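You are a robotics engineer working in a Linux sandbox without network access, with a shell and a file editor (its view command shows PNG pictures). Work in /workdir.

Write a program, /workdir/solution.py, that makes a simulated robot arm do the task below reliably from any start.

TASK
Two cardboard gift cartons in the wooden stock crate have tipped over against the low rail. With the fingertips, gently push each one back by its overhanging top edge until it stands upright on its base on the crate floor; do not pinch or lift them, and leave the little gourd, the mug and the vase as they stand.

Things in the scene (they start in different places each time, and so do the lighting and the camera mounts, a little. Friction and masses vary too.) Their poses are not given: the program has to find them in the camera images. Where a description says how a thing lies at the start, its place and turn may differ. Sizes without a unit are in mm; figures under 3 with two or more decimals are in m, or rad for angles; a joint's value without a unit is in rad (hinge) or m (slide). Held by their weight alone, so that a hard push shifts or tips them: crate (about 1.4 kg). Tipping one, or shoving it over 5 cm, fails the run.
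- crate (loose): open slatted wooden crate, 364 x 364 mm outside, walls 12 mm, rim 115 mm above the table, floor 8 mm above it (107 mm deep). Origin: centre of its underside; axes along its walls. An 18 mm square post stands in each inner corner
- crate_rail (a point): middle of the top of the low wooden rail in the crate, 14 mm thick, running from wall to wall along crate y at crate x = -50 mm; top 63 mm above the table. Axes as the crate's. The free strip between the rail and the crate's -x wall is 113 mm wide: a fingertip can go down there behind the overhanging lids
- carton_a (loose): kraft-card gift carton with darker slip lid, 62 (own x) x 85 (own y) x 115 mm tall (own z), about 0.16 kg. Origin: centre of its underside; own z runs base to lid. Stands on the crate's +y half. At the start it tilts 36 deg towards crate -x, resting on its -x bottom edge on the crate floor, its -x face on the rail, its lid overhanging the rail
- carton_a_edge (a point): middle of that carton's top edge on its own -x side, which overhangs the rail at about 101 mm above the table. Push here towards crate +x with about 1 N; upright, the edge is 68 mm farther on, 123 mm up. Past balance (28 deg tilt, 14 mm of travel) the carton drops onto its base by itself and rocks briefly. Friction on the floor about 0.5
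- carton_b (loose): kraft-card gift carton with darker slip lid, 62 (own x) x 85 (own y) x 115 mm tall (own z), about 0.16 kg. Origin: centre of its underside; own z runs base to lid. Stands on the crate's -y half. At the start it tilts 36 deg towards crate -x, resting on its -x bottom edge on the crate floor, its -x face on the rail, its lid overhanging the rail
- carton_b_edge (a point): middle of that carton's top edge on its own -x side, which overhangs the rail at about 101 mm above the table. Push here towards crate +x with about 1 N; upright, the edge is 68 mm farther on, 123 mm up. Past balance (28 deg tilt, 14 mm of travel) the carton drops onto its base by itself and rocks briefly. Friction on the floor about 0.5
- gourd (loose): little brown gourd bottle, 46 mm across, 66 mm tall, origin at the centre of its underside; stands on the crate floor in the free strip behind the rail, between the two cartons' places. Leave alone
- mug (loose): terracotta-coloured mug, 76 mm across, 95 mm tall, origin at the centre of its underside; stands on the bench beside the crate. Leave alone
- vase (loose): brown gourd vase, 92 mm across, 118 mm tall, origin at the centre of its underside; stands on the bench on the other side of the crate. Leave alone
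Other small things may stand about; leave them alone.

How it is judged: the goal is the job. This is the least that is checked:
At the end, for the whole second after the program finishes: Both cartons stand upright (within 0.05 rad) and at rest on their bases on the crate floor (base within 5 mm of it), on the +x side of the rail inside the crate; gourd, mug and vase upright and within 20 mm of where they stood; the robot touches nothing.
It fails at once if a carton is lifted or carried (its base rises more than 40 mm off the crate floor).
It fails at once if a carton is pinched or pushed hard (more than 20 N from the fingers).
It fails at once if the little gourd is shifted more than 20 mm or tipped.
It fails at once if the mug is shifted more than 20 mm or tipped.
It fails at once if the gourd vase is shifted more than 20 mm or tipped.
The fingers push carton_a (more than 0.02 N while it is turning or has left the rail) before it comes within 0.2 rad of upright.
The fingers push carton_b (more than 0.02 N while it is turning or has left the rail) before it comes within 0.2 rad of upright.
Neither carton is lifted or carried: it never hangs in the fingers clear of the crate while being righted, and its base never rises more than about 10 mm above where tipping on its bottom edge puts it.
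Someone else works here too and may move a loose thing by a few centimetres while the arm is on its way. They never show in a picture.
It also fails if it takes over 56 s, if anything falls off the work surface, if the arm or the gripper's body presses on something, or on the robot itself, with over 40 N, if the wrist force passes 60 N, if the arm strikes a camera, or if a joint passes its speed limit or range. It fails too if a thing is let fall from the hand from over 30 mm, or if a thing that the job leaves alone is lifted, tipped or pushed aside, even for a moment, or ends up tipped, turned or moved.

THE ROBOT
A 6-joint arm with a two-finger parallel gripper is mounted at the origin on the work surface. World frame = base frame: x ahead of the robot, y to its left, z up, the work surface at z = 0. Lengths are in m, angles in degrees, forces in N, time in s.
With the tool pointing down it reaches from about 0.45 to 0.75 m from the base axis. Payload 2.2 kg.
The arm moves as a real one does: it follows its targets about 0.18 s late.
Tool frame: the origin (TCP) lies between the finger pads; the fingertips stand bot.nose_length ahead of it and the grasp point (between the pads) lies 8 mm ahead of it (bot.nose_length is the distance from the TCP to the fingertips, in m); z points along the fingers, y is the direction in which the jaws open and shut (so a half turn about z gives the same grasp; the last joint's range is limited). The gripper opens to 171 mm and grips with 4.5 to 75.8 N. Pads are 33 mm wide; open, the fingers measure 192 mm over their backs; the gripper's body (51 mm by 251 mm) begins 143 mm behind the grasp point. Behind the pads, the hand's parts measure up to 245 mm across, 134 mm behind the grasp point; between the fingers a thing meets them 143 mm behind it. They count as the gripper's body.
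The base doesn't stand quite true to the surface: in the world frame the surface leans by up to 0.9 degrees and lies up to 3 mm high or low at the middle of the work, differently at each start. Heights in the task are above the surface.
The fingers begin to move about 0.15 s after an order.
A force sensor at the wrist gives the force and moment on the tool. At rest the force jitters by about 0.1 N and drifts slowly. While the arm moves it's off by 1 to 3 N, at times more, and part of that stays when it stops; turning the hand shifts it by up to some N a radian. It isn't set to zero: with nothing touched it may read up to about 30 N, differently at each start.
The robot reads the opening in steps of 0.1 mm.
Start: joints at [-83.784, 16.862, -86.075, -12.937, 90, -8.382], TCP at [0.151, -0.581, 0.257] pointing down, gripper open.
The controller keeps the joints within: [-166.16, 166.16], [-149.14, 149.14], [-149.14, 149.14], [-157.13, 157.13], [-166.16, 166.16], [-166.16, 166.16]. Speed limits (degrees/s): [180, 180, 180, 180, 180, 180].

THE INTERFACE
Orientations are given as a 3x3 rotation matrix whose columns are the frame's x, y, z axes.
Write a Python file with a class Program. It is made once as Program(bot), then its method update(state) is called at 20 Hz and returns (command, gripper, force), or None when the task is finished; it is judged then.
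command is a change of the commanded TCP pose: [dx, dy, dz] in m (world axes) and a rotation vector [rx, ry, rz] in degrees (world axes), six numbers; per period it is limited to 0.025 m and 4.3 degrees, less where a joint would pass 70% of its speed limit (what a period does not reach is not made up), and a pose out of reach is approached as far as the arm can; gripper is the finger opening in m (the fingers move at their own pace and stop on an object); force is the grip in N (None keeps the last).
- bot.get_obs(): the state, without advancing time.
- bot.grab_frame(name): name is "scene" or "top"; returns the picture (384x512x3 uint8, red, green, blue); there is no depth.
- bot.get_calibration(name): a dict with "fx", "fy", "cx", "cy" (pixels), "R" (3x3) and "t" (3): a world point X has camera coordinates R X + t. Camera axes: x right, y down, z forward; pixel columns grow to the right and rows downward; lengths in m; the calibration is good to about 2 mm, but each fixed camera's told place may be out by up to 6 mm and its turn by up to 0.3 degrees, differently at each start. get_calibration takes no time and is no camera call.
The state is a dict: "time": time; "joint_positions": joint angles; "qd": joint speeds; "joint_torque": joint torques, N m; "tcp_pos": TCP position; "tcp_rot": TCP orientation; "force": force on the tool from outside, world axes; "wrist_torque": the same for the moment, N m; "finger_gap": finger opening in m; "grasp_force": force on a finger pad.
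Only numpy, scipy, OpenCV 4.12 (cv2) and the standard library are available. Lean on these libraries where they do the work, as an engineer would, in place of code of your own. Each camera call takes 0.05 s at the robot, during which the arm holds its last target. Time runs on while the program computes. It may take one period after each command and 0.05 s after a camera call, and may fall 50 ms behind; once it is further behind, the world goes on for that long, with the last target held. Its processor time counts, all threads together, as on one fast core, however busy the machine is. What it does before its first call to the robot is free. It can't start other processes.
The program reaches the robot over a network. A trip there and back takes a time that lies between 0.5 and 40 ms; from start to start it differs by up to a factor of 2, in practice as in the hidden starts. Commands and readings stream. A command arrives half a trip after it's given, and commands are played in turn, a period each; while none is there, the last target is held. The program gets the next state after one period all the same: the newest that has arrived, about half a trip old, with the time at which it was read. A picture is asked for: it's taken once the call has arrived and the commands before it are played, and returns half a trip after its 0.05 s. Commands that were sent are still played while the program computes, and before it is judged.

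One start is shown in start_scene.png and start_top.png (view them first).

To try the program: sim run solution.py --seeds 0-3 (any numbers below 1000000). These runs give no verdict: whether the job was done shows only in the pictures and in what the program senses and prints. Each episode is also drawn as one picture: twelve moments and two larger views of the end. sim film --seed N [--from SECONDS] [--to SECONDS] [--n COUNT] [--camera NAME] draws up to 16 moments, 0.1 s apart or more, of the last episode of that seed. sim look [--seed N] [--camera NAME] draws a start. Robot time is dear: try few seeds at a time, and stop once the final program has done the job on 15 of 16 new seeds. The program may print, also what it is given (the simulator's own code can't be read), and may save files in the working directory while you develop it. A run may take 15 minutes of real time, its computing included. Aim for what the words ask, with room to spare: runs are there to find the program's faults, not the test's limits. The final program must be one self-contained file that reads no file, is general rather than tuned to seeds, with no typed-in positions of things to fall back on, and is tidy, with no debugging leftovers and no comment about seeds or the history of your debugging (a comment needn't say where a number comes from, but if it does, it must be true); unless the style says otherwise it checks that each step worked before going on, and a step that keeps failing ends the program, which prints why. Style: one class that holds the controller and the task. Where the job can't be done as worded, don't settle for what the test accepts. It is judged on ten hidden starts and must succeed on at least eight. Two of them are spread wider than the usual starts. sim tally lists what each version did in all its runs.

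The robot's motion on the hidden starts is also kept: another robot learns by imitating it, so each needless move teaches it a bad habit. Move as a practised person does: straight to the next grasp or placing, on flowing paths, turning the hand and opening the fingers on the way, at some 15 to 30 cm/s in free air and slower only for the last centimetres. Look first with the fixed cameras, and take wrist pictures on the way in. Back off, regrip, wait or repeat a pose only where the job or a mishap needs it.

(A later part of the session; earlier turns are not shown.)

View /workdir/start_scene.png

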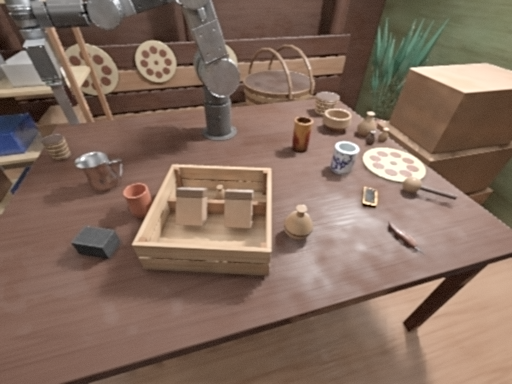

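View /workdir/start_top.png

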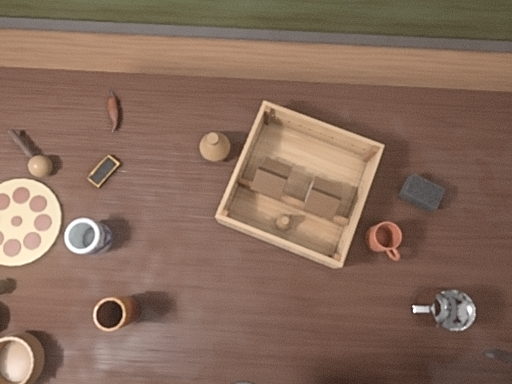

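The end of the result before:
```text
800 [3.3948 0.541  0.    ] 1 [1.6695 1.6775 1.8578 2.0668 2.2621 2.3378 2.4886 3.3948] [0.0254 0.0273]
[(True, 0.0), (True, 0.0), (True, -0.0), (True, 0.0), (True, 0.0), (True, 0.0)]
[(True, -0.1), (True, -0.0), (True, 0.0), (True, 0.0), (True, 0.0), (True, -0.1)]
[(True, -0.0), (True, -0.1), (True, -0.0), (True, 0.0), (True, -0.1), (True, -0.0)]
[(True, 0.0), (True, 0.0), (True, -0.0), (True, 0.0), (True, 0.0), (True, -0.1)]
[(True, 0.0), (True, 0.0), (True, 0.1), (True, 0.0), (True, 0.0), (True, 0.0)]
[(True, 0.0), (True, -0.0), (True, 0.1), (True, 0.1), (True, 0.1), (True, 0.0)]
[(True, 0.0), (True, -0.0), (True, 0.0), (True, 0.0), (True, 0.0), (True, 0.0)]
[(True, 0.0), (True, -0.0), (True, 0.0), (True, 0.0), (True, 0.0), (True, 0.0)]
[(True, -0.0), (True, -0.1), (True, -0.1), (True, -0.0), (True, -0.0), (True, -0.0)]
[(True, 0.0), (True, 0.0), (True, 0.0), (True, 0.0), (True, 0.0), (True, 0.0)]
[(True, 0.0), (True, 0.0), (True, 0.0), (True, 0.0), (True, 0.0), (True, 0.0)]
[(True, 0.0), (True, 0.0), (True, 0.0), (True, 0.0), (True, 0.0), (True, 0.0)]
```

```bash
cd /workdir; cat solution.py; awk 'length>100{print FILENAME": "NR}' solution.py
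```

```text
"""Stand the two leaning gift cartons in the stock crate back on their bases.

Edge models of the crate and the cartons are fitted to the fixed cameras'
pictures. The nearly shut fingers go down behind each overhanging lid and push
its edge forward and up, the way it swings, until the carton falls onto its base.
Lengths are in m and angles in rad.
"""
from collections import deque
from itertools import product

import cv2
import numpy as np
from scipy.optimize import least_squares
from scipy.spatial.transform import Rotation

# The crate, in its own frame.
CRATE_HALF, CRATE_INNER, RIM_Z, FLOOR_Z = 0.182, 0.170, 0.115, 0.008
RAIL_FACE_X, RAIL_Z = -0.043, 0.063

# A carton. Its pose in the crate is (x, y, tilt), where x, y is the middle of
# the bottom edge that it tips on.
DEPTH, WIDTH, HEIGHT, LID = 0.062, 0.085, 0.115, 0.025
LEAN = np.radians(36)
PIVOT_X = RAIL_FACE_X + (RAIL_Z - FLOOR_Z) * np.tan(LEAN)
EDGE_X, EDGE_Z = PIVOT_X - HEIGHT * np.sin(LEAN), FLOOR_Z + HEIGHT * np.cos(LEAN)
SIDES = {"carton_a": 1, "carton_b": -1}

# The robot. A hand pose is (x, y, z, yaw, pitch) of the TCP; at zero pitch the
# fingers point straight down.
PERIOD = 0.05
WORK_CENTRE, WORK_EXTENT = (0.6, 0.0), 0.45  # the square in front that is searched
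START_TCP = (0.151, -0.581, 0.257)
INNER_REACH = 0.40  # nearer to the base, the hand is pitched to spare the elbow
REACH_PER_PITCH, MAX_PITCH = 0.42, np.radians(16)
PAD_WIDTH, FINGER_GAP, GRIP = 0.033, 0.010, 5.0
FREE_SPEED, CRATE_SPEED, PUSH_SPEED, TURN_SPEED = 0.28, 0.18, 0.065, 1.2
BLEND_PERIODS = 7
BUMP_FORCE = 12.0

# The push. Travel is along crate x, from the edge of the leaning carton's lid.
STANDOFF = -0.022  # the fingers go down here
RUN_UP = -0.008  # from here they rise as steeply as the edge, so as not to wedge it
RELEASE = 0.034  # well past balance, well short of the upright carton
OVERLAPS = (0.016, 0.021, 0.026)  # how far the fingertips reach below the edge, try by try
CLEAR_Z = 0.175  # a fingertip height that clears the crate and all in it
CROSS_Z = 0.11  # a fingertip height that clears the rail and the gourd
ROCKING_PERIODS = 8
MAX_LOOKS = 4

# The least evidence on which a fit is accepted.
CRATE_FIT, CARTON_FIT = 0.45, 0.48


class Failure(Exception):
    """The task cannot go on."""


class Mishap(Exception):
    """The hand must leave the crate and start over."""


class Program:
    def __init__(self, bot):
        self.bot = bot
        self.cameras, self.cartons = {}, {}
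        self.crate_rot = self.crate_pos = self.first_fit = None
        self.outline = self.carton_outline()
        self.state = self.force_zero = None
        self.guide = self.target = self.recent = None
        self.overlap = OVERLAPS[0]
        self.task = self.run()

    def update(self, state):
        self.state = state
        try:
            return next(self.task, None)
        except Failure as failure:
            print(f"Stopped: {failure}.")
            return None

    # -------------------------------------------------------------------- task

    def run(self):
        axis = self.state["tcp_rot"][:, 0]
        self.guide = self.target = np.r_[START_TCP, np.arctan2(axis[1], axis[0]), 0]
        self.recent = deque([self.guide] * BLEND_PERIODS, BLEND_PERIODS)
        yield from self.insist(self.survey, "the crate and its cartons were not found")
        for self.overlap in OVERLAPS:
            if not self.leaning():
                break
            try:
                for index, name in enumerate(self.leaning()):
                    yield from self.cross_to(name) if index else self.approach(name)
                    yield from self.push(name)
            except Mishap as mishap:
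                print(f"Backing out: {mishap}.")
            yield from self.withdraw()
            yield from self.insist(self.track, "the crate or a carton is out of sight")
        if self.leaning():
            raise Failure(f"{' and '.join(self.leaning())} not upright after {len(OVERLAPS)} tries")
        print("Both cartons stand upright.")

    def insist(self, look, complaint):
        """Repeat a look until it succeeds."""
        for _ in range(MAX_LOOKS):
            if look():
                return
            yield from self.hold(4)
        raise Failure(complaint)

    def leaning(self):
        """The cartons that still lean, nearest to the hand first."""
        names = [name for name, pose in self.cartons.items() if pose[2] > 0]
        return sorted(names, key=lambda name: np.linalg.norm(
            self.hand_pose(name, 0)[:2] - self.guide[:2]))

    def approach(self, name):
        """Swing over to the carton, see whether anything has moved, and go down behind it."""
        above = self.hand_pose(name, STANDOFF, CLEAR_Z)
        reach = min(INNER_REACH, np.hypot(*above[:2]), np.hypot(*self.guide[:2]))
        for pose in self.line_to(above, FREE_SPEED):
            pose[:2] *= max(1, reach / np.hypot(*pose[:2]))
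            yield self.step(pose)
        yield from self.hold(3)
        yield from self.insist(self.track, "the crate or a carton is out of sight")
        above = self.hand_pose(name, STANDOFF, CLEAR_Z)
        if np.linalg.norm(above[:3] - self.guide[:3]) > -STANDOFF / 2:
            yield from self.move(above, CRATE_SPEED)
        self.force_zero = self.state["force"]
        yield from self.move(self.hand_pose(name, STANDOFF), CRATE_SPEED)

    def cross_to(self, name):
        """Curve back over the rail and the gourd to the place behind the other carton."""
        beside = self.hand_pose(name, STANDOFF - 0.004, CROSS_Z)
        beside[:3] -= self.crate_rot[:, 1] * SIDES[name] * (WIDTH / 2 + 0.03)
        yield from self.move(beside, CRATE_SPEED)
        yield from self.move(self.hand_pose(name, STANDOFF), CRATE_SPEED)

    def push(self, name):
        """Check that the fingers are behind the lid, then swing its edge past balance."""
        yield from self.hold(1)
        if not self.track():
            raise Mishap("the crate or a carton is out of sight")
        if name not in self.leaning():
            raise Mishap(f"{name} no longer leans")
        run_up = self.hand_pose(name, RUN_UP)
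        ahead, aside, _ = (run_up[:3] - self.guide[:3]) @ self.crate_rot
        if ahead < 0:
            raise Mishap(f"{name} has moved")
        if abs(aside) > WIDTH / 5:
            yield from self.move(self.hand_pose(name, STANDOFF), CRATE_SPEED)
        yield from self.move(run_up, PUSH_SPEED)
        yield from self.move(self.hand_pose(name, RELEASE), PUSH_SPEED)
        yield from self.hold(3)

    def withdraw(self):
        """Rise out of the crate and let the cartons come to rest."""
        self.force_zero = None
        above = self.guide.copy()
        above[2] = max(above[2], CLEAR_Z + self.bot.nose_length)
        yield from self.move(above, CRATE_SPEED)
        yield from self.hold(BLEND_PERIODS + ROCKING_PERIODS)
        if np.linalg.norm(self.state["tcp_pos"] - self.target[:3]) > 0.02:
            raise Failure("the hand does not follow its commands")

    def hand_pose(self, name, travel, height=None):
        """The pose at this travel of a carton's push, or above it at a given fingertip height.

        The fingers push with their narrow side.
        """
        y = self.cartons[name][1]
        z = EDGE_Z + max(travel, RUN_UP) * np.tan(LEAN) if height is None else height + self.overlap
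        contact = self.to_world([EDGE_X + travel, y, z])
        rearmost = self.to_world([EDGE_X + STANDOFF - PAD_WIDTH / 2, y, 0])
        bearing = np.arctan2(self.crate_pos[1], self.crate_pos[0])
        askew = (self.crate_yaw() - bearing + np.pi / 2) % np.pi - np.pi / 2
        lack = INNER_REACH - np.hypot(*rearmost[:2])
        angles = [bearing + askew, np.clip(lack / (REACH_PER_PITCH * np.cos(askew)), 0, MAX_PITCH)]
        side = -PAD_WIDTH / 2 * np.sign(np.cos(angles[0] - self.crate_yaw()))
        offset = [side, 0, self.bot.nose_length - self.overlap]
        return np.r_[contact + Rotation.from_euler("ZY", angles).apply(offset), angles]

    # ------------------------------------------------------------------ motion

    def step(self, guide):
        """Command the moving average of the guide poses, which rounds corners and ramps speed."""
        if self.force_zero is not None:
            if np.linalg.norm(self.state["force"] - self.force_zero) > BUMP_FORCE:
                self.guide = np.r_[self.state["tcp_pos"], self.target[3:]]
                self.recent.extend([self.target] + [self.guide] * (BLEND_PERIODS - 1))
                raise Mishap("the hand bumped into something")
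        self.guide = guide
        self.recent.append(guide)
        old, self.target = self.target, np.mean(self.recent, axis=0)
        turn = Rotation.from_euler("ZY", self.target[3:]) * Rotation.from_euler("ZY", old[3:]).inv()
        return np.r_[self.target[:3] - old[:3], turn.as_rotvec(degrees=True)], FINGER_GAP, GRIP

    def line_to(self, pose, speed):
        """Guide poses on the straight line to a pose, one for each period."""
        change = pose - self.guide
        duration = max(np.linalg.norm(change[:3]) / speed, abs(change[3:]).max() / TURN_SPEED)
        return np.linspace(self.guide, pose, round(duration / PERIOD) + 1)[1:]

    def move(self, pose, speed):
        """Run the guide to a pose; the next move blends in."""
        for guide in self.line_to(pose, speed):
            yield self.step(guide)

    def hold(self, periods):
        for _ in range(periods):
            yield self.step(self.guide)

    # -------------------------------------------------------------- perception

    def survey(self):
        """Find the crate and both cartons with both cameras."""
        self.cameras.clear()
        self.crate_pos, self.crate_rot = np.zeros(3), np.eye(3)
        views = [self.take_picture("top"), self.take_picture("scene")]
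        self.spot_crate(views[0], WORK_CENTRE, WORK_EXTENT, np.radians(np.arange(-45, 45, 3)))
        if self.fit_crate(views, (5, 2.5), calibrate=True) < CRATE_FIT:
            return False
        turns = Rotation.from_euler("z", [0, 90, 180, 270], degrees=True).as_matrix()
        rots, scores = self.crate_rot @ turns, []
        for self.crate_rot in rots:
            scores.append(sum(self.best_carton(views, side, [PIVOT_X], LEAN)[0]
                              for side in SIDES.values()))
        self.crate_rot = rots[np.argmax(scores)]
        self.first_fit = self.fit_crate(views[1:], (2.5,))
        return self.find_cartons(views)

    def track(self):
        """Update the crate and cartons from the scene camera, whose view the arm leaves free.

        The crate is searched for only if it fits worse in its old place than it did at first.
        """
        views = [self.take_picture("scene")]
        known, yaw = (self.crate_pos, self.crate_rot), self.crate_yaw()
        fit = self.fit_crate(views, (2.5,))
        if fit < 0.88 * self.first_fit:
            in_place = fit, self.crate_pos, self.crate_rot
            self.spot_crate(views[0], known[0][:2], 0.07, yaw + np.radians(np.arange(-15, 16, 3)))
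            fit = self.fit_crate(views, (6, 4, 2.5))
            if fit < in_place[0]:
                fit, self.crate_pos, self.crate_rot = in_place
        if fit >= CRATE_FIT and self.find_cartons(views):
            return True
        self.crate_pos, self.crate_rot = known
        return False

    # ---------------------------------------------------------------- pictures

    def take_picture(self, name):
        """Return the picture's log colours and their gradients."""
        if name not in self.cameras:
            c = self.bot.get_calibration(name)
            self.cameras[name] = dict(
                focal=np.array([c["fx"], c["fy"]]), centre=np.array([c["cx"], c["cy"]]),
                rot=np.array(c["R"]), pos=-np.array(c["R"]).T @ c["t"])
        image = cv2.GaussianBlur(self.bot.grab_frame(name).astype(np.float32), (0, 0), 0.6)
        image = cv2.log(image + 20)
        return dict(camera=self.cameras[name], image=image,
                    du=cv2.Sobel(image, -1, 1, 0, scale=1 / 8),
                    dv=cv2.Sobel(image, -1, 0, 1, scale=1 / 8))

    @staticmethod
    def project(camera, points):
        local = (points - camera["pos"]) @ camera["rot"].T
        return local[..., :2] / local[..., 2:] * camera["focal"] + camera["centre"]

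    @staticmethod
    def sample(image, pixels):
        """Interpolate an image at an array of pixels with two or more leading axes."""
        flat = pixels.reshape(len(pixels), -1, 2).astype(np.float32)
        return cv2.remap(image, flat, None, cv2.INTER_LINEAR).reshape(*pixels.shape[:-1], -1)

    def slope(self, view, pixels, normals):
        """Colour gradient at the pixels, along the normals."""
        return (self.sample(view["du"], pixels) * normals[..., :1]
                + self.sample(view["dv"], pixels) * normals[..., 1:])

    @staticmethod
    def normals(tangents):
        unit = tangents / (np.linalg.norm(tangents, axis=-1, keepdims=True) + 1e-9)
        return unit[..., ::-1] * [1, -1]

    def crate_yaw(self):
        return np.arctan2(self.crate_rot[1, 0], self.crate_rot[0, 0])

    def to_world(self, points):
        return np.asarray(points) @ self.crate_rot.T + self.crate_pos

    def to_crate(self, points):
        return (points - self.crate_pos) @ self.crate_rot

    # ------------------------------------------------------------------- crate

    def spot_crate(self, view, centre, extent, yaws):
        """Place the crate roughly, by matching the edges of its bright rim in a plan view."""
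        cell, reach = 0.005, 54
        half = round(extent / cell) + reach
        xs, ys = np.add.outer(centre, np.arange(-half, half + 1) * cell)
        plane = np.stack(np.broadcast_arrays(xs[:, None], ys, RIM_Z), -1)
        plan = self.sample(view["image"], self.project(view["camera"], plane)).mean(-1)
        edges = np.dstack(np.gradient(plan))
        edges /= np.linalg.norm(edges, axis=-1, keepdims=True) + 0.05
        x, y = np.mgrid[-reach:reach + 1, -reach:reach + 1] * cell
        best = (-np.inf,)
        for yaw in yaws:
            c, s = np.cos(yaw), np.sin(yaw)
            off_rim = np.maximum(abs(c * x + s * y), abs(c * y - s * x)) - (CRATE_HALF + CRATE_INNER) / 2
            template = np.dstack(np.gradient(np.exp(-(off_rim / 0.008) ** 2))).astype(np.float32)
            _, score, _, (j, i) = cv2.minMaxLoc(cv2.matchTemplate(edges, template, cv2.TM_CCORR))
            best = max(best, (score, xs[i + reach], ys[j + reach], yaw))
        _, x, y, yaw = best
        self.crate_pos = np.array([x, y, self.crate_pos[2]])
        self.crate_rot = self.crate_rot @ Rotation.from_euler("z", yaw - self.crate_yaw()).as_matrix()

    def crate_edges(self, camera):
        """Points on the crate's visible edges and their image normals, towards the bright side."""
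        eye = self.to_crate(camera["pos"])
        along = np.linspace(-0.155, 0.155, 14)[:, None]
        points, normals = [], []
        for out in np.array([[1, 0, 0], [0, 1, 0], [-1, 0, 0], [0, -1, 0]]):
            way = np.cross([0, 0, 1], out)
            edges = [(CRATE_HALF, RIM_Z, -1), (CRATE_INNER, RIM_Z, 1)]
            if eye @ out > CRATE_HALF + 0.1:
                edges.append((CRATE_HALF, 0.0, -1))
            for half, z, sign in edges:
                line = half * out + along * way + [0, 0, z]
                pixels = self.project(camera, self.to_world(line))
                points.append(line)
                normals.append(-sign * self.normals(np.gradient(pixels, axis=0)))
        return np.concatenate(points), np.concatenate(normals)

    def match_edges(self, view, span):
        """Find the strongest edge within span pixels of each crate edge point."""
        points, normals = self.crate_edges(view["camera"])
        pixels = self.project(view["camera"], self.to_world(points))
        offsets = np.arange(-span, span + 0.1, 0.25)
        probes = pixels[:, None] + offsets[:, None] * normals[:, None]
        response = self.slope(view, probes, normals[:, None]) @ [0.5, 0.5, 0]
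        peak = response.argmax(1)
        weight = np.clip(response.max(1) / 0.12, 0, 1) * (peak > 0) * (peak < len(offsets) - 1)
        return points, normals, probes[np.arange(len(peak)), peak], weight

    def fit_crate(self, views, spans, calibrate=False):
        """Refine the crate's pose; return the share of edge points that then fit.

        Edges are matched anew for each search span. With calibrate, the surface's
        height and lean and the cameras' mounts may give a little too.
        """
        spread = [0.05, 0.05, 0.1]
        if calibrate:
            spread += [0.002, 0.007, 0.007] + ([0.003] * 3 + [0.0025] * 3) * len(views)
        rot, pos = self.crate_rot, self.crate_pos
        told = [dict(view["camera"]) for view in views]

        def apply(x):
            d = np.zeros((1 + len(views)) * 6)
            d[:len(x)] = x * spread
            d = d.reshape(-1, 6)
            d[0] = d[0, [0, 1, 3, 4, 5, 2]]
            turns = Rotation.from_rotvec(d[:, 3:]).as_matrix()
            self.crate_pos, self.crate_rot = pos + d[0, :3], turns[0] @ rot
            for view, camera, shift, turn in zip(views, told, d[1:, :3], turns[1:]):
                view["camera"].update(pos=camera["pos"] + shift, rot=turn @ camera["rot"])

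        def misfit(matches):
            return np.concatenate([
                ((self.project(view["camera"], self.to_world(points)) - found) * normals).sum(1)
                for view, (points, normals, found, _) in zip(views, matches)])

        def residuals(x, matches, weight):
            apply(x)
            error = misfit(matches)
            return np.r_[weight * error / (1 + (error / 0.7) ** 2) ** 0.35, x]

        x = np.zeros(len(spread))
        for span in spans:
            matches = [self.match_edges(view, span) for view in views]
            weight = np.concatenate([match[3] for match in matches])
            x = least_squares(residuals, x, args=(matches, weight), method="lm", ftol=1e-3).x
            apply(x)
        return np.mean((abs(misfit(matches)) < 1) & (weight > 0.2))

    # ----------------------------------------------------------------- cartons

    @staticmethod
    def carton_outline():
        """Half-edges of a carton and its lid: end points and the normals of the two faces."""
        eye, ends, faces = np.eye(3), [], []
        size = np.array([DEPTH, WIDTH, HEIGHT])
        middle = np.array([DEPTH / 2, 0, HEIGHT / 2])
        lines = []
        for axis, a, b in product(range(3), (-1, 1), (-1, 1)):
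            m, n = a * eye[axis - 1], b * eye[axis - 2]
            lines.append((middle + (m + n) * size / 2, axis, m, n))
        for axis, a in product(range(2), (-1, 1)):
            m = a * eye[1 - axis]
            lines.append((middle + m * size / 2 + [0, 0, HEIGHT / 2 - LID], axis, m, m))
        for (centre, axis, m, n), a in product(lines, (-1, 1)):
            ends.append(centre + np.outer([0.05, 0.42], a * eye[axis] * size))
            faces.append([m, n])
        return np.array(ends), np.array(faces)

    def carton_scores(self, view, poses):
        """How well the picture shows a carton's edges at each pose, from 0 to 1."""
        ends, faces = self.outline
        rots = Rotation.from_euler("y", -poses[:, 2]).as_matrix().transpose(0, 2, 1)
        bases = np.c_[poses[:, :2], np.full(len(poses), FLOOR_Z)]
        shape = (len(poses), *ends.shape)
        ends = (ends.reshape(-1, 3) @ rots + bases[:, None]).reshape(shape)
        faces = (faces.reshape(-1, 3) @ rots).reshape(shape)
        middles = ends.mean(2)
        sight = self.to_crate(view["camera"]["pos"]) - middles
        facing = np.einsum("nefk,nek->nef", faces, sight).max(-1) > 0
        at_rim = middles + sight * np.maximum(RIM_Z - middles[..., 2:], 0) / sight[..., 2:]
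        seen = facing & (abs(at_rim[..., :2]).max(-1) < CRATE_INNER)
        pixels = self.project(view["camera"], self.to_world(ends))
        span = pixels[:, :, 1:] - pixels[:, :, :1]
        probes = pixels[:, :, :1] + np.linspace(0, 1, 4)[:, None] * span
        contrast = np.linalg.norm(self.slope(view, probes, self.normals(span)).mean(2), axis=-1)
        weight = seen * np.linalg.norm(span[:, :, 0], axis=-1)
        return (weight * contrast / (contrast + 0.06)).sum(1) / weight.sum(1)

    def best_carton(self, views, side, xs, tilt):
        """The best score and pose of a carton at this tilt on one half of the crate."""
        poses = np.array(list(product(xs, side * np.arange(0.03, 0.128, 0.003), [tilt])))
        scores = np.mean([self.carton_scores(view, poses) for view in views], axis=0)
        return scores.max(), poses[scores.argmax()]

    def find_cartons(self, views):
        """Place each carton, leaning or upright, whichever the pictures support more."""
        found = {}
        for name, side in SIDES.items():
            leaning = self.best_carton(views, side, [PIVOT_X], LEAN)
            upright = self.best_carton(views, side, PIVOT_X + np.arange(-0.012, 0.025, 0.004), 0)
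            score, found[name] = upright if upright[0] > leaning[0] else leaning
            if score < CARTON_FIT:
                return False
        self.cartons = found
        return True
solution.py: 311
solution.py: 317
```

```bash
cd /workdir; python3 - <<'E'
import re
s=open('solution.py').read()
def rep(a,b):
    global s
    assert a in s,a
    s=s.replace(a,b)
a=s.index("class Failure");b=s.index("    def __init__")
s=s[:a]+'''class Program:
    class Failure(Exception):
        """The task cannot go on."""

    class Mishap(Exception):
        """The hand must leave the crate and start over."""

'''+s[b:]
s=re.sub(r"(raise|except) (Failure|Mishap)",r"\1 self.\2",s)
rep('''            raise self.Failure(f"{' and '.join(self.leaning())} not upright after {len(OVERLAPS)} tries")''','''            names = " and ".join(self.leaning())
            raise self.Failure(f"{names} not upright after {len(OVERLAPS)} tries")''')
rep('''        for self.overlap in OVERLAPS:
            if not self.leaning():
                break
''','''        for overlap in OVERLAPS:
            if not self.leaning():
                break
            self.overlap = overlap
''')
rep("        for self.crate_rot in rots:\n","        for rot in rots:\n            self.crate_rot = rot\n")
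rep("        cell, reach = 0.005, 54\n","        cell, reach, mid_rim = 0.005, 54, (CRATE_HALF + CRATE_INNER) / 2\n")
rep("abs(c * y - s * x)) - (CRATE_HALF + CRATE_INNER) / 2","abs(c * y - s * x)) - mid_rim")
rep('''        self.crate_rot = self.crate_rot @ Rotation.from_euler("z", yaw - self.crate_yaw()).as_matrix()''','''        turn = Rotation.from_euler("z", yaw - self.crate_yaw()).as_matrix()
        self.crate_rot = self.crate_rot @ turn''')
rep("        spread = [0.05, 0.05, 0.1]\n","        # Unknowns: the crate's x, y, yaw, then its z, roll, pitch and each camera's shift and turn.\n        spread = [0.05, 0.05, 0.1]\n")
rep("        self.state = self.force_zero = None\n","        self.state = self.force_zero = None\n        # The guide pose runs along straight lines; the commanded target trails it.\n")
rep('''        yield from self.hold(1)
''','''        yield from self.hold(1)
''')
rep("        above = self.hand_pose(name, STANDOFF, CLEAR_Z)\n        reach =","        above = self.hand_pose(name, STANDOFF, CLEAR_Z)\n        # The line is bent outwards where it would pass too near the base.\n        reach =")
open('solution.py','w').write(s)
E
awk 'length>100{print FILENAME": "NR}' solution.py
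cat > ends.py <<'E'
import cv2,glob,sys,numpy as np,os
ims=[]
for sd in sys.argv[1:]:
    f=max(glob.glob('pics/film_*_%s.png'%sd),key=os.path.getmtime);im=cv2.imread(f)
    first=cv2.resize(im[40:190,30:250],(440,300),interpolation=cv2.INTER_CUBIC);end=im[755:1055,660:1100]
    r=np.hstack([first,end]);cv2.putText(r,sd,(3,16),0,.6,(255,255,255),2);ims.append(r)
cv2.imwrite('m.png',np.vstack([np.hstack(ims[i:i+2]) for i in range(0,len(ims),2)]))
E
sim run solution.py --seeds 100-107 | grep -v drawn; python3 ends.py $(seq 100 107)
```

View /workdir/m.png

```text
seed 100: ran (9.27 s, 0.16 s of it while the program computed)
  peaks (forces smoothed over 0.04 s; joint_speed as a share of its limit): {'wrist_N': 2.16, 'joint_speed': 0.24}
  printed:
    Both cartons stand upright.
seed 101: ran (9.76 s, 0.16 s of it while the program computed)
  peaks (forces smoothed over 0.04 s; joint_speed as a share of its limit): {'wrist_N': 2.17, 'joint_speed': 0.2}
  printed:
    Both cartons stand upright.
seed 102: ran (9.42 s, 0.17 s of it while the program computed)
  peaks (forces smoothed over 0.04 s; joint_speed as a share of its limit): {'wrist_N': 2.11, 'joint_speed': 0.24}
  printed:
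    Both cartons stand upright.
seed 103: ran (8.88 s, 0.17 s of it while the program computed)
  peaks (forces smoothed over 0.04 s; joint_speed as a share of its limit): {'wrist_N': 2.25, 'joint_speed': 0.21}
  printed:
    Both cartons stand upright.
seed 104: ran (9.51 s, 0.15 s of it while the program computed)
  peaks (forces smoothed over 0.04 s; joint_speed as a share of its limit): {'wrist_N': 2.13, 'joint_speed': 0.26}
  printed:
    Both cartons stand upright.
seed 105: ran (9.77 s, 0.18 s of it while the program computed)
  peaks (forces smoothed over 0.04 s; joint_speed as a share of its limit): {'wrist_N': 2.18, 'joint_speed': 0.23}
  printed:
    Both cartons stand upright.
seed 106: ran (9.22 s, 0.16 s of it while the program computed)
  peaks (forces smoothed over 0.04 s; joint_speed as a share of its limit): {'wrist_N': 2.1, 'joint_speed': 0.24}
  printed:
    Both cartons stand upright.
seed 107: ran (9.17 s, 0.17 s of it while the program computed)
  peaks (forces smoothed over 0.04 s; joint_speed as a share of its limit): {'wrist_N': 2.22, 'joint_speed': 0.22}
  printed:
    Both cartons stand upright.
8 run
```

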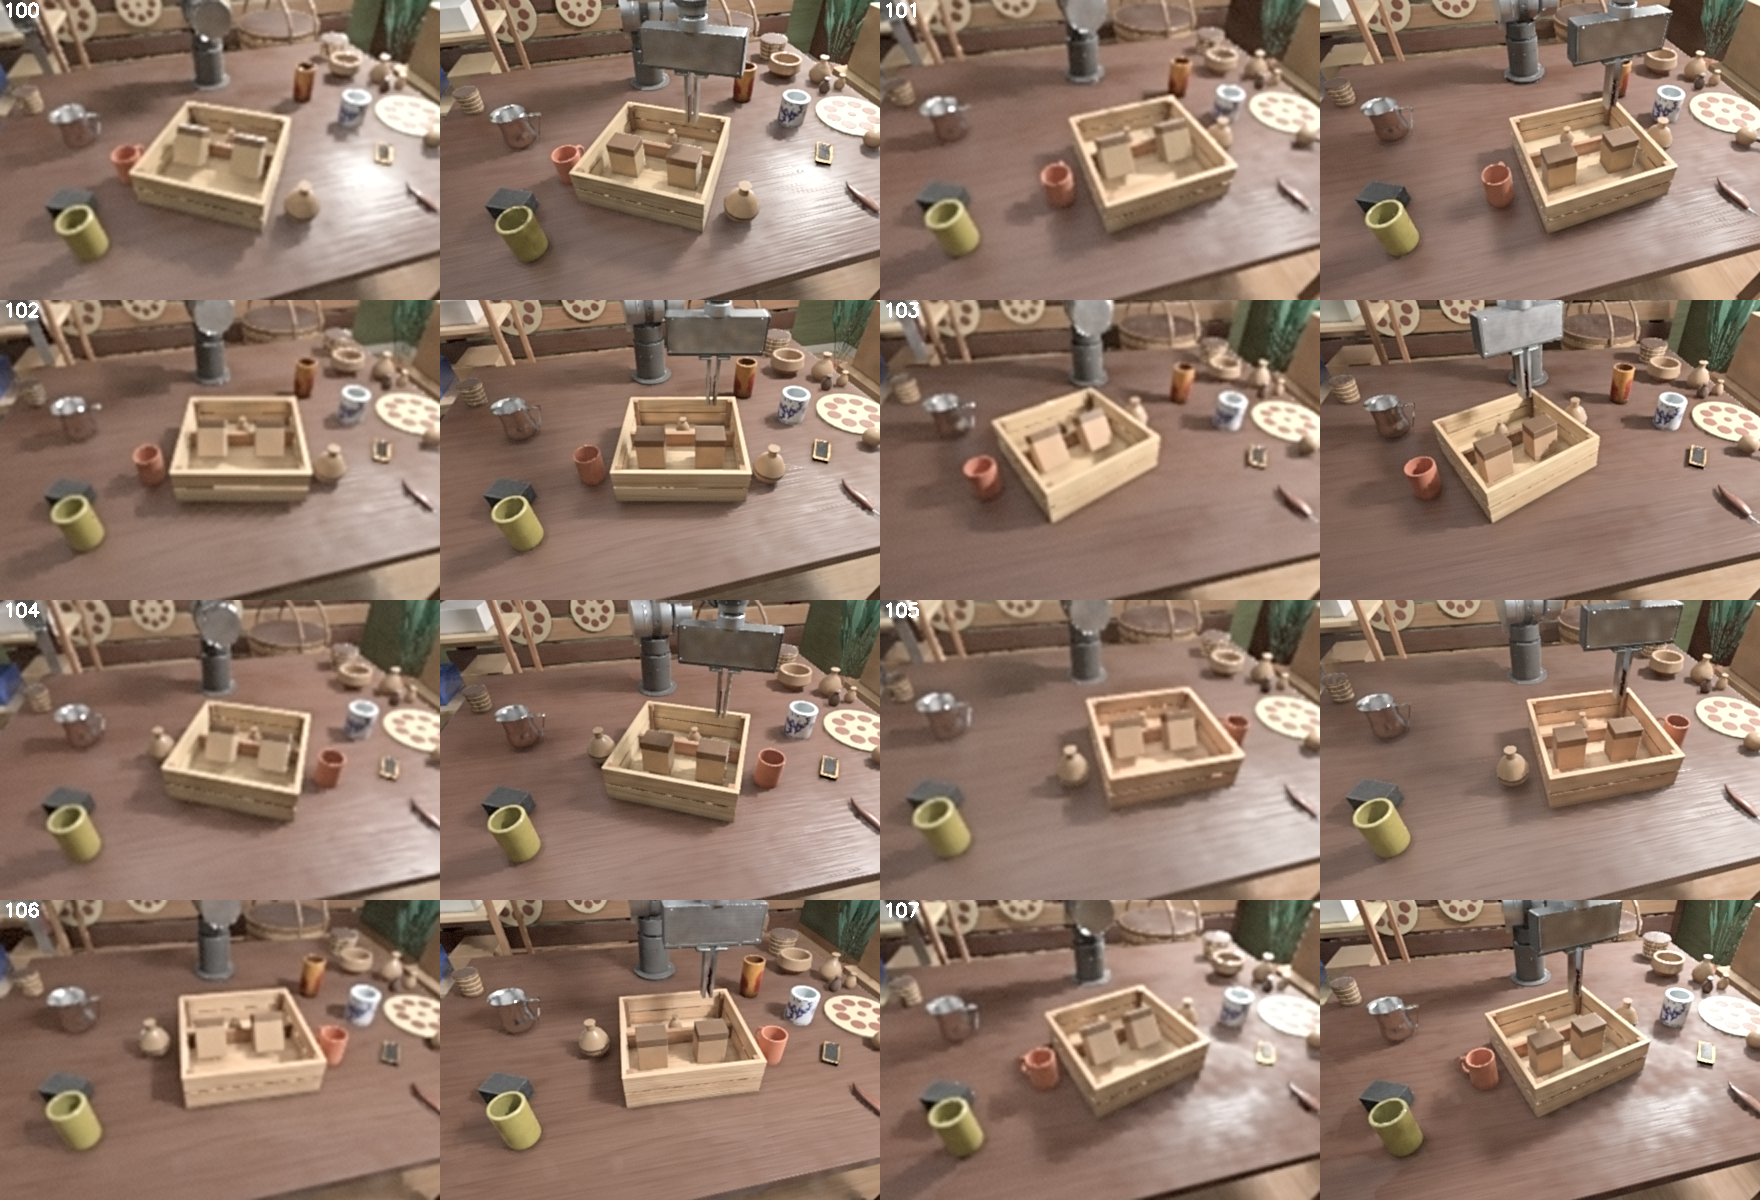

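```bash
cd /workdir; sim run solution.py --seeds 108-115 | grep -v drawn; python3 ends.py $(seq 108 115); sim tally | tail -4
```

View /workdir/m.png

```text
seed 108: ran (9.32 s, 0.19 s of it while the program computed)
  peaks (forces smoothed over 0.04 s; joint_speed as a share of its limit): {'wrist_N': 2.19, 'joint_speed': 0.21}
  printed:
    Both cartons stand upright.
seed 109: ran (9.9 s, 0.2 s of it while the program computed)
  peaks (forces smoothed over 0.04 s; joint_speed as a share of its limit): {'wrist_N': 2.2, 'joint_speed': 0.22}
  printed:
    Both cartons stand upright.
seed 110: ran (9.0 s, 0.19 s of it while the program computed)
  peaks (forces smoothed over 0.04 s; joint_speed as a share of its limit): {'wrist_N': 2.24, 'joint_speed': 0.22}
  printed:
    Both cartons stand upright.
seed 111: ran (8.89 s, 0.19 s of it while the program computed)
  peaks (forces smoothed over 0.04 s; joint_speed as a share of its limit): {'wrist_N': 2.2, 'joint_speed': 0.24}
  printed:
    Both cartons stand upright.
seed 112: ran (9.78 s, 0.18 s of it while the program computed)
  peaks (forces smoothed over 0.04 s; joint_speed as a share of its limit): {'wrist_N': 2.04, 'joint_speed': 0.26}
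  printed:
    Both cartons stand upright.
seed 113: ran (9.47 s, 0.18 s of it while the program computed)
  peaks (forces smoothed over 0.04 s; joint_speed as a share of its limit): {'wrist_N': 2.17, 'joint_speed': 0.23}
  printed:
    Both cartons stand upright.
seed 114: ran (9.18 s, 0.16 s of it while the program computed)
  peaks (forces smoothed over 0.04 s; joint_speed as a share of its limit): {'wrist_N': 2.12, 'joint_speed': 0.25}
  printed:
    Both cartons stand upright.
seed 115: ran (9.4 s, 0.15 s of it while the program computed)
  peaks (forces smoothed over 0.04 s; joint_speed as a share of its limit): {'wrist_N': 2.1, 'joint_speed': 0.26}
  printed:
    Both cartons stand upright.
8 run
version 7, devB.py: 1 runs, on seeds 10; peak wrist force 6 N, highest fall 1 mm, largest shift of a thing to be left alone 0 mm
version 8, devB.py: 1 runs, on seeds 11; peak wrist force 8 N, highest fall 1 mm, largest shift of a thing to be left alone 0 mm
version 9, devB.py: 2 runs, on seeds 3,11; peak wrist force 3 N, highest fall 1 mm, largest shift of a thing to be left alone 0 mm
version 10, solution.py as it stands: 16 runs, on seeds 100-115; peak wrist force 2 N, highest fall 1 mm, largest shift of a thing to be left alone 0 mm
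```

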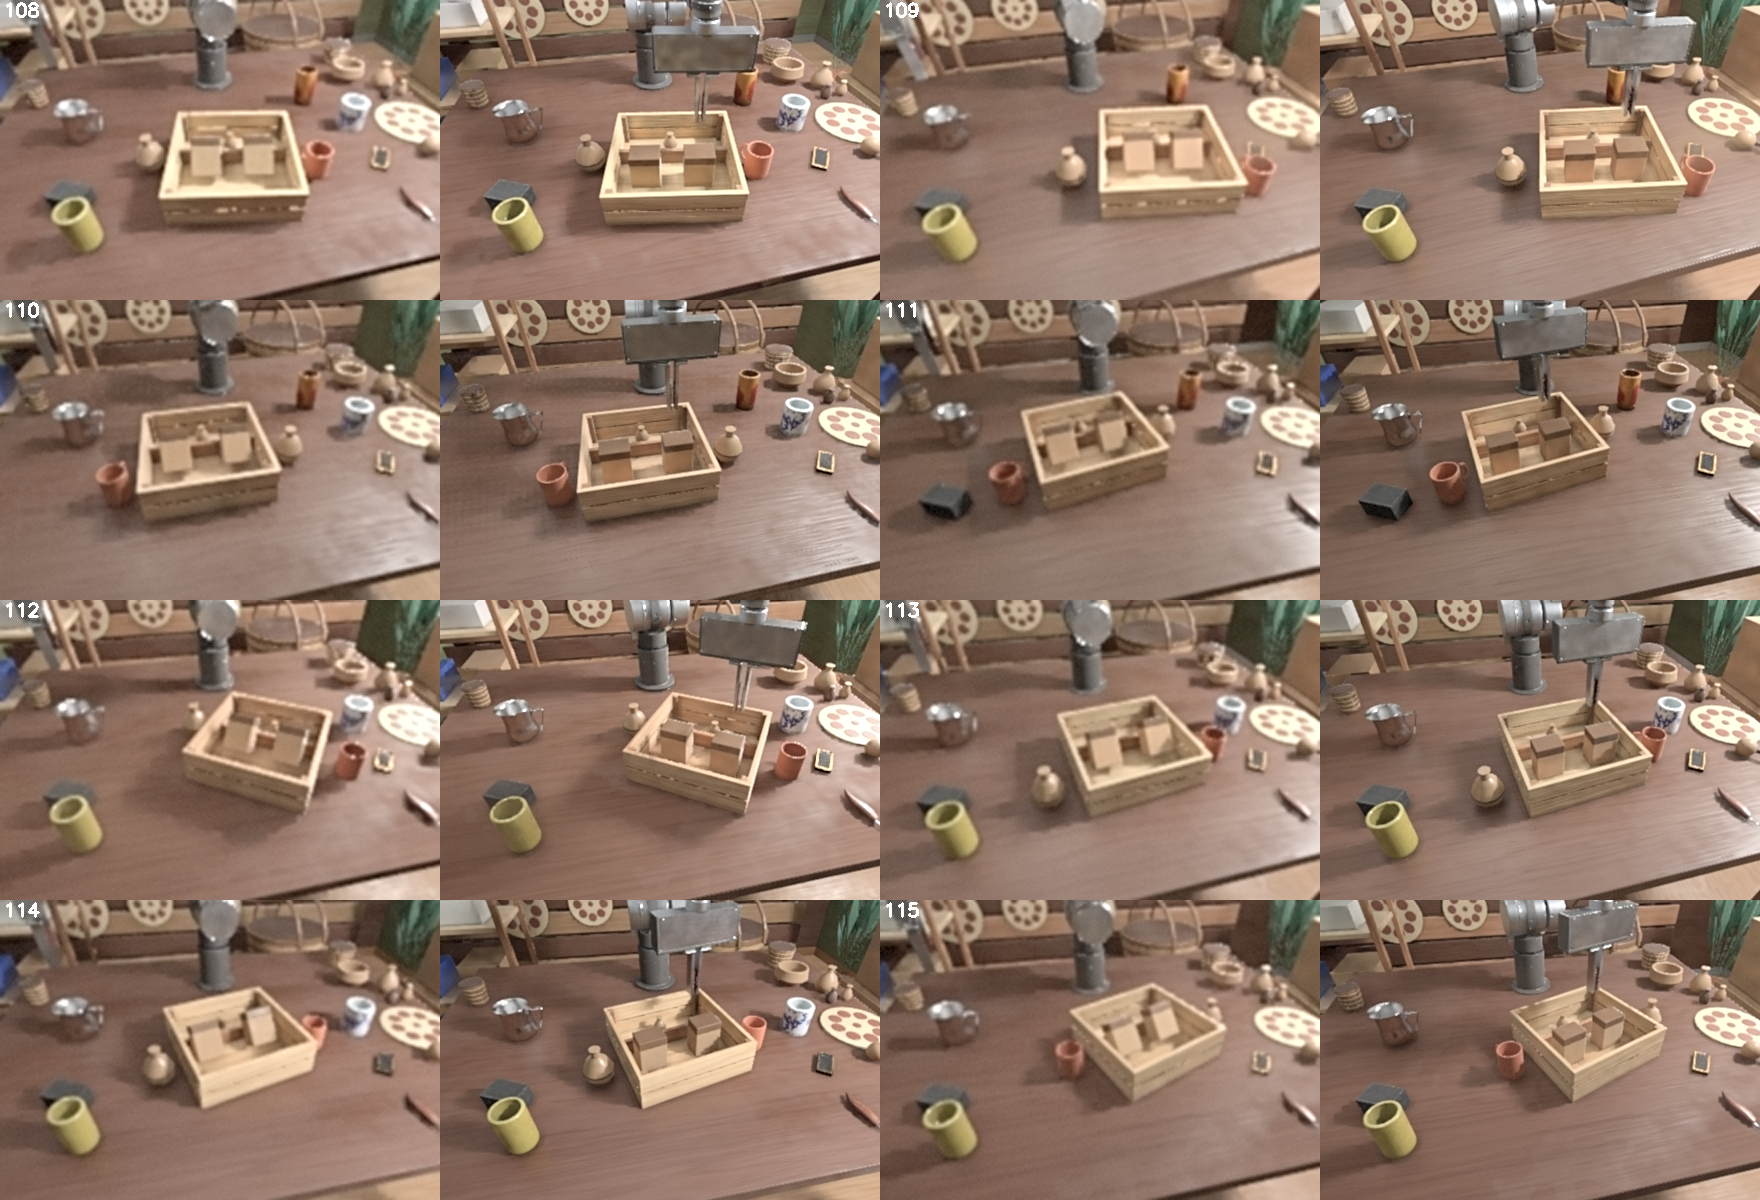

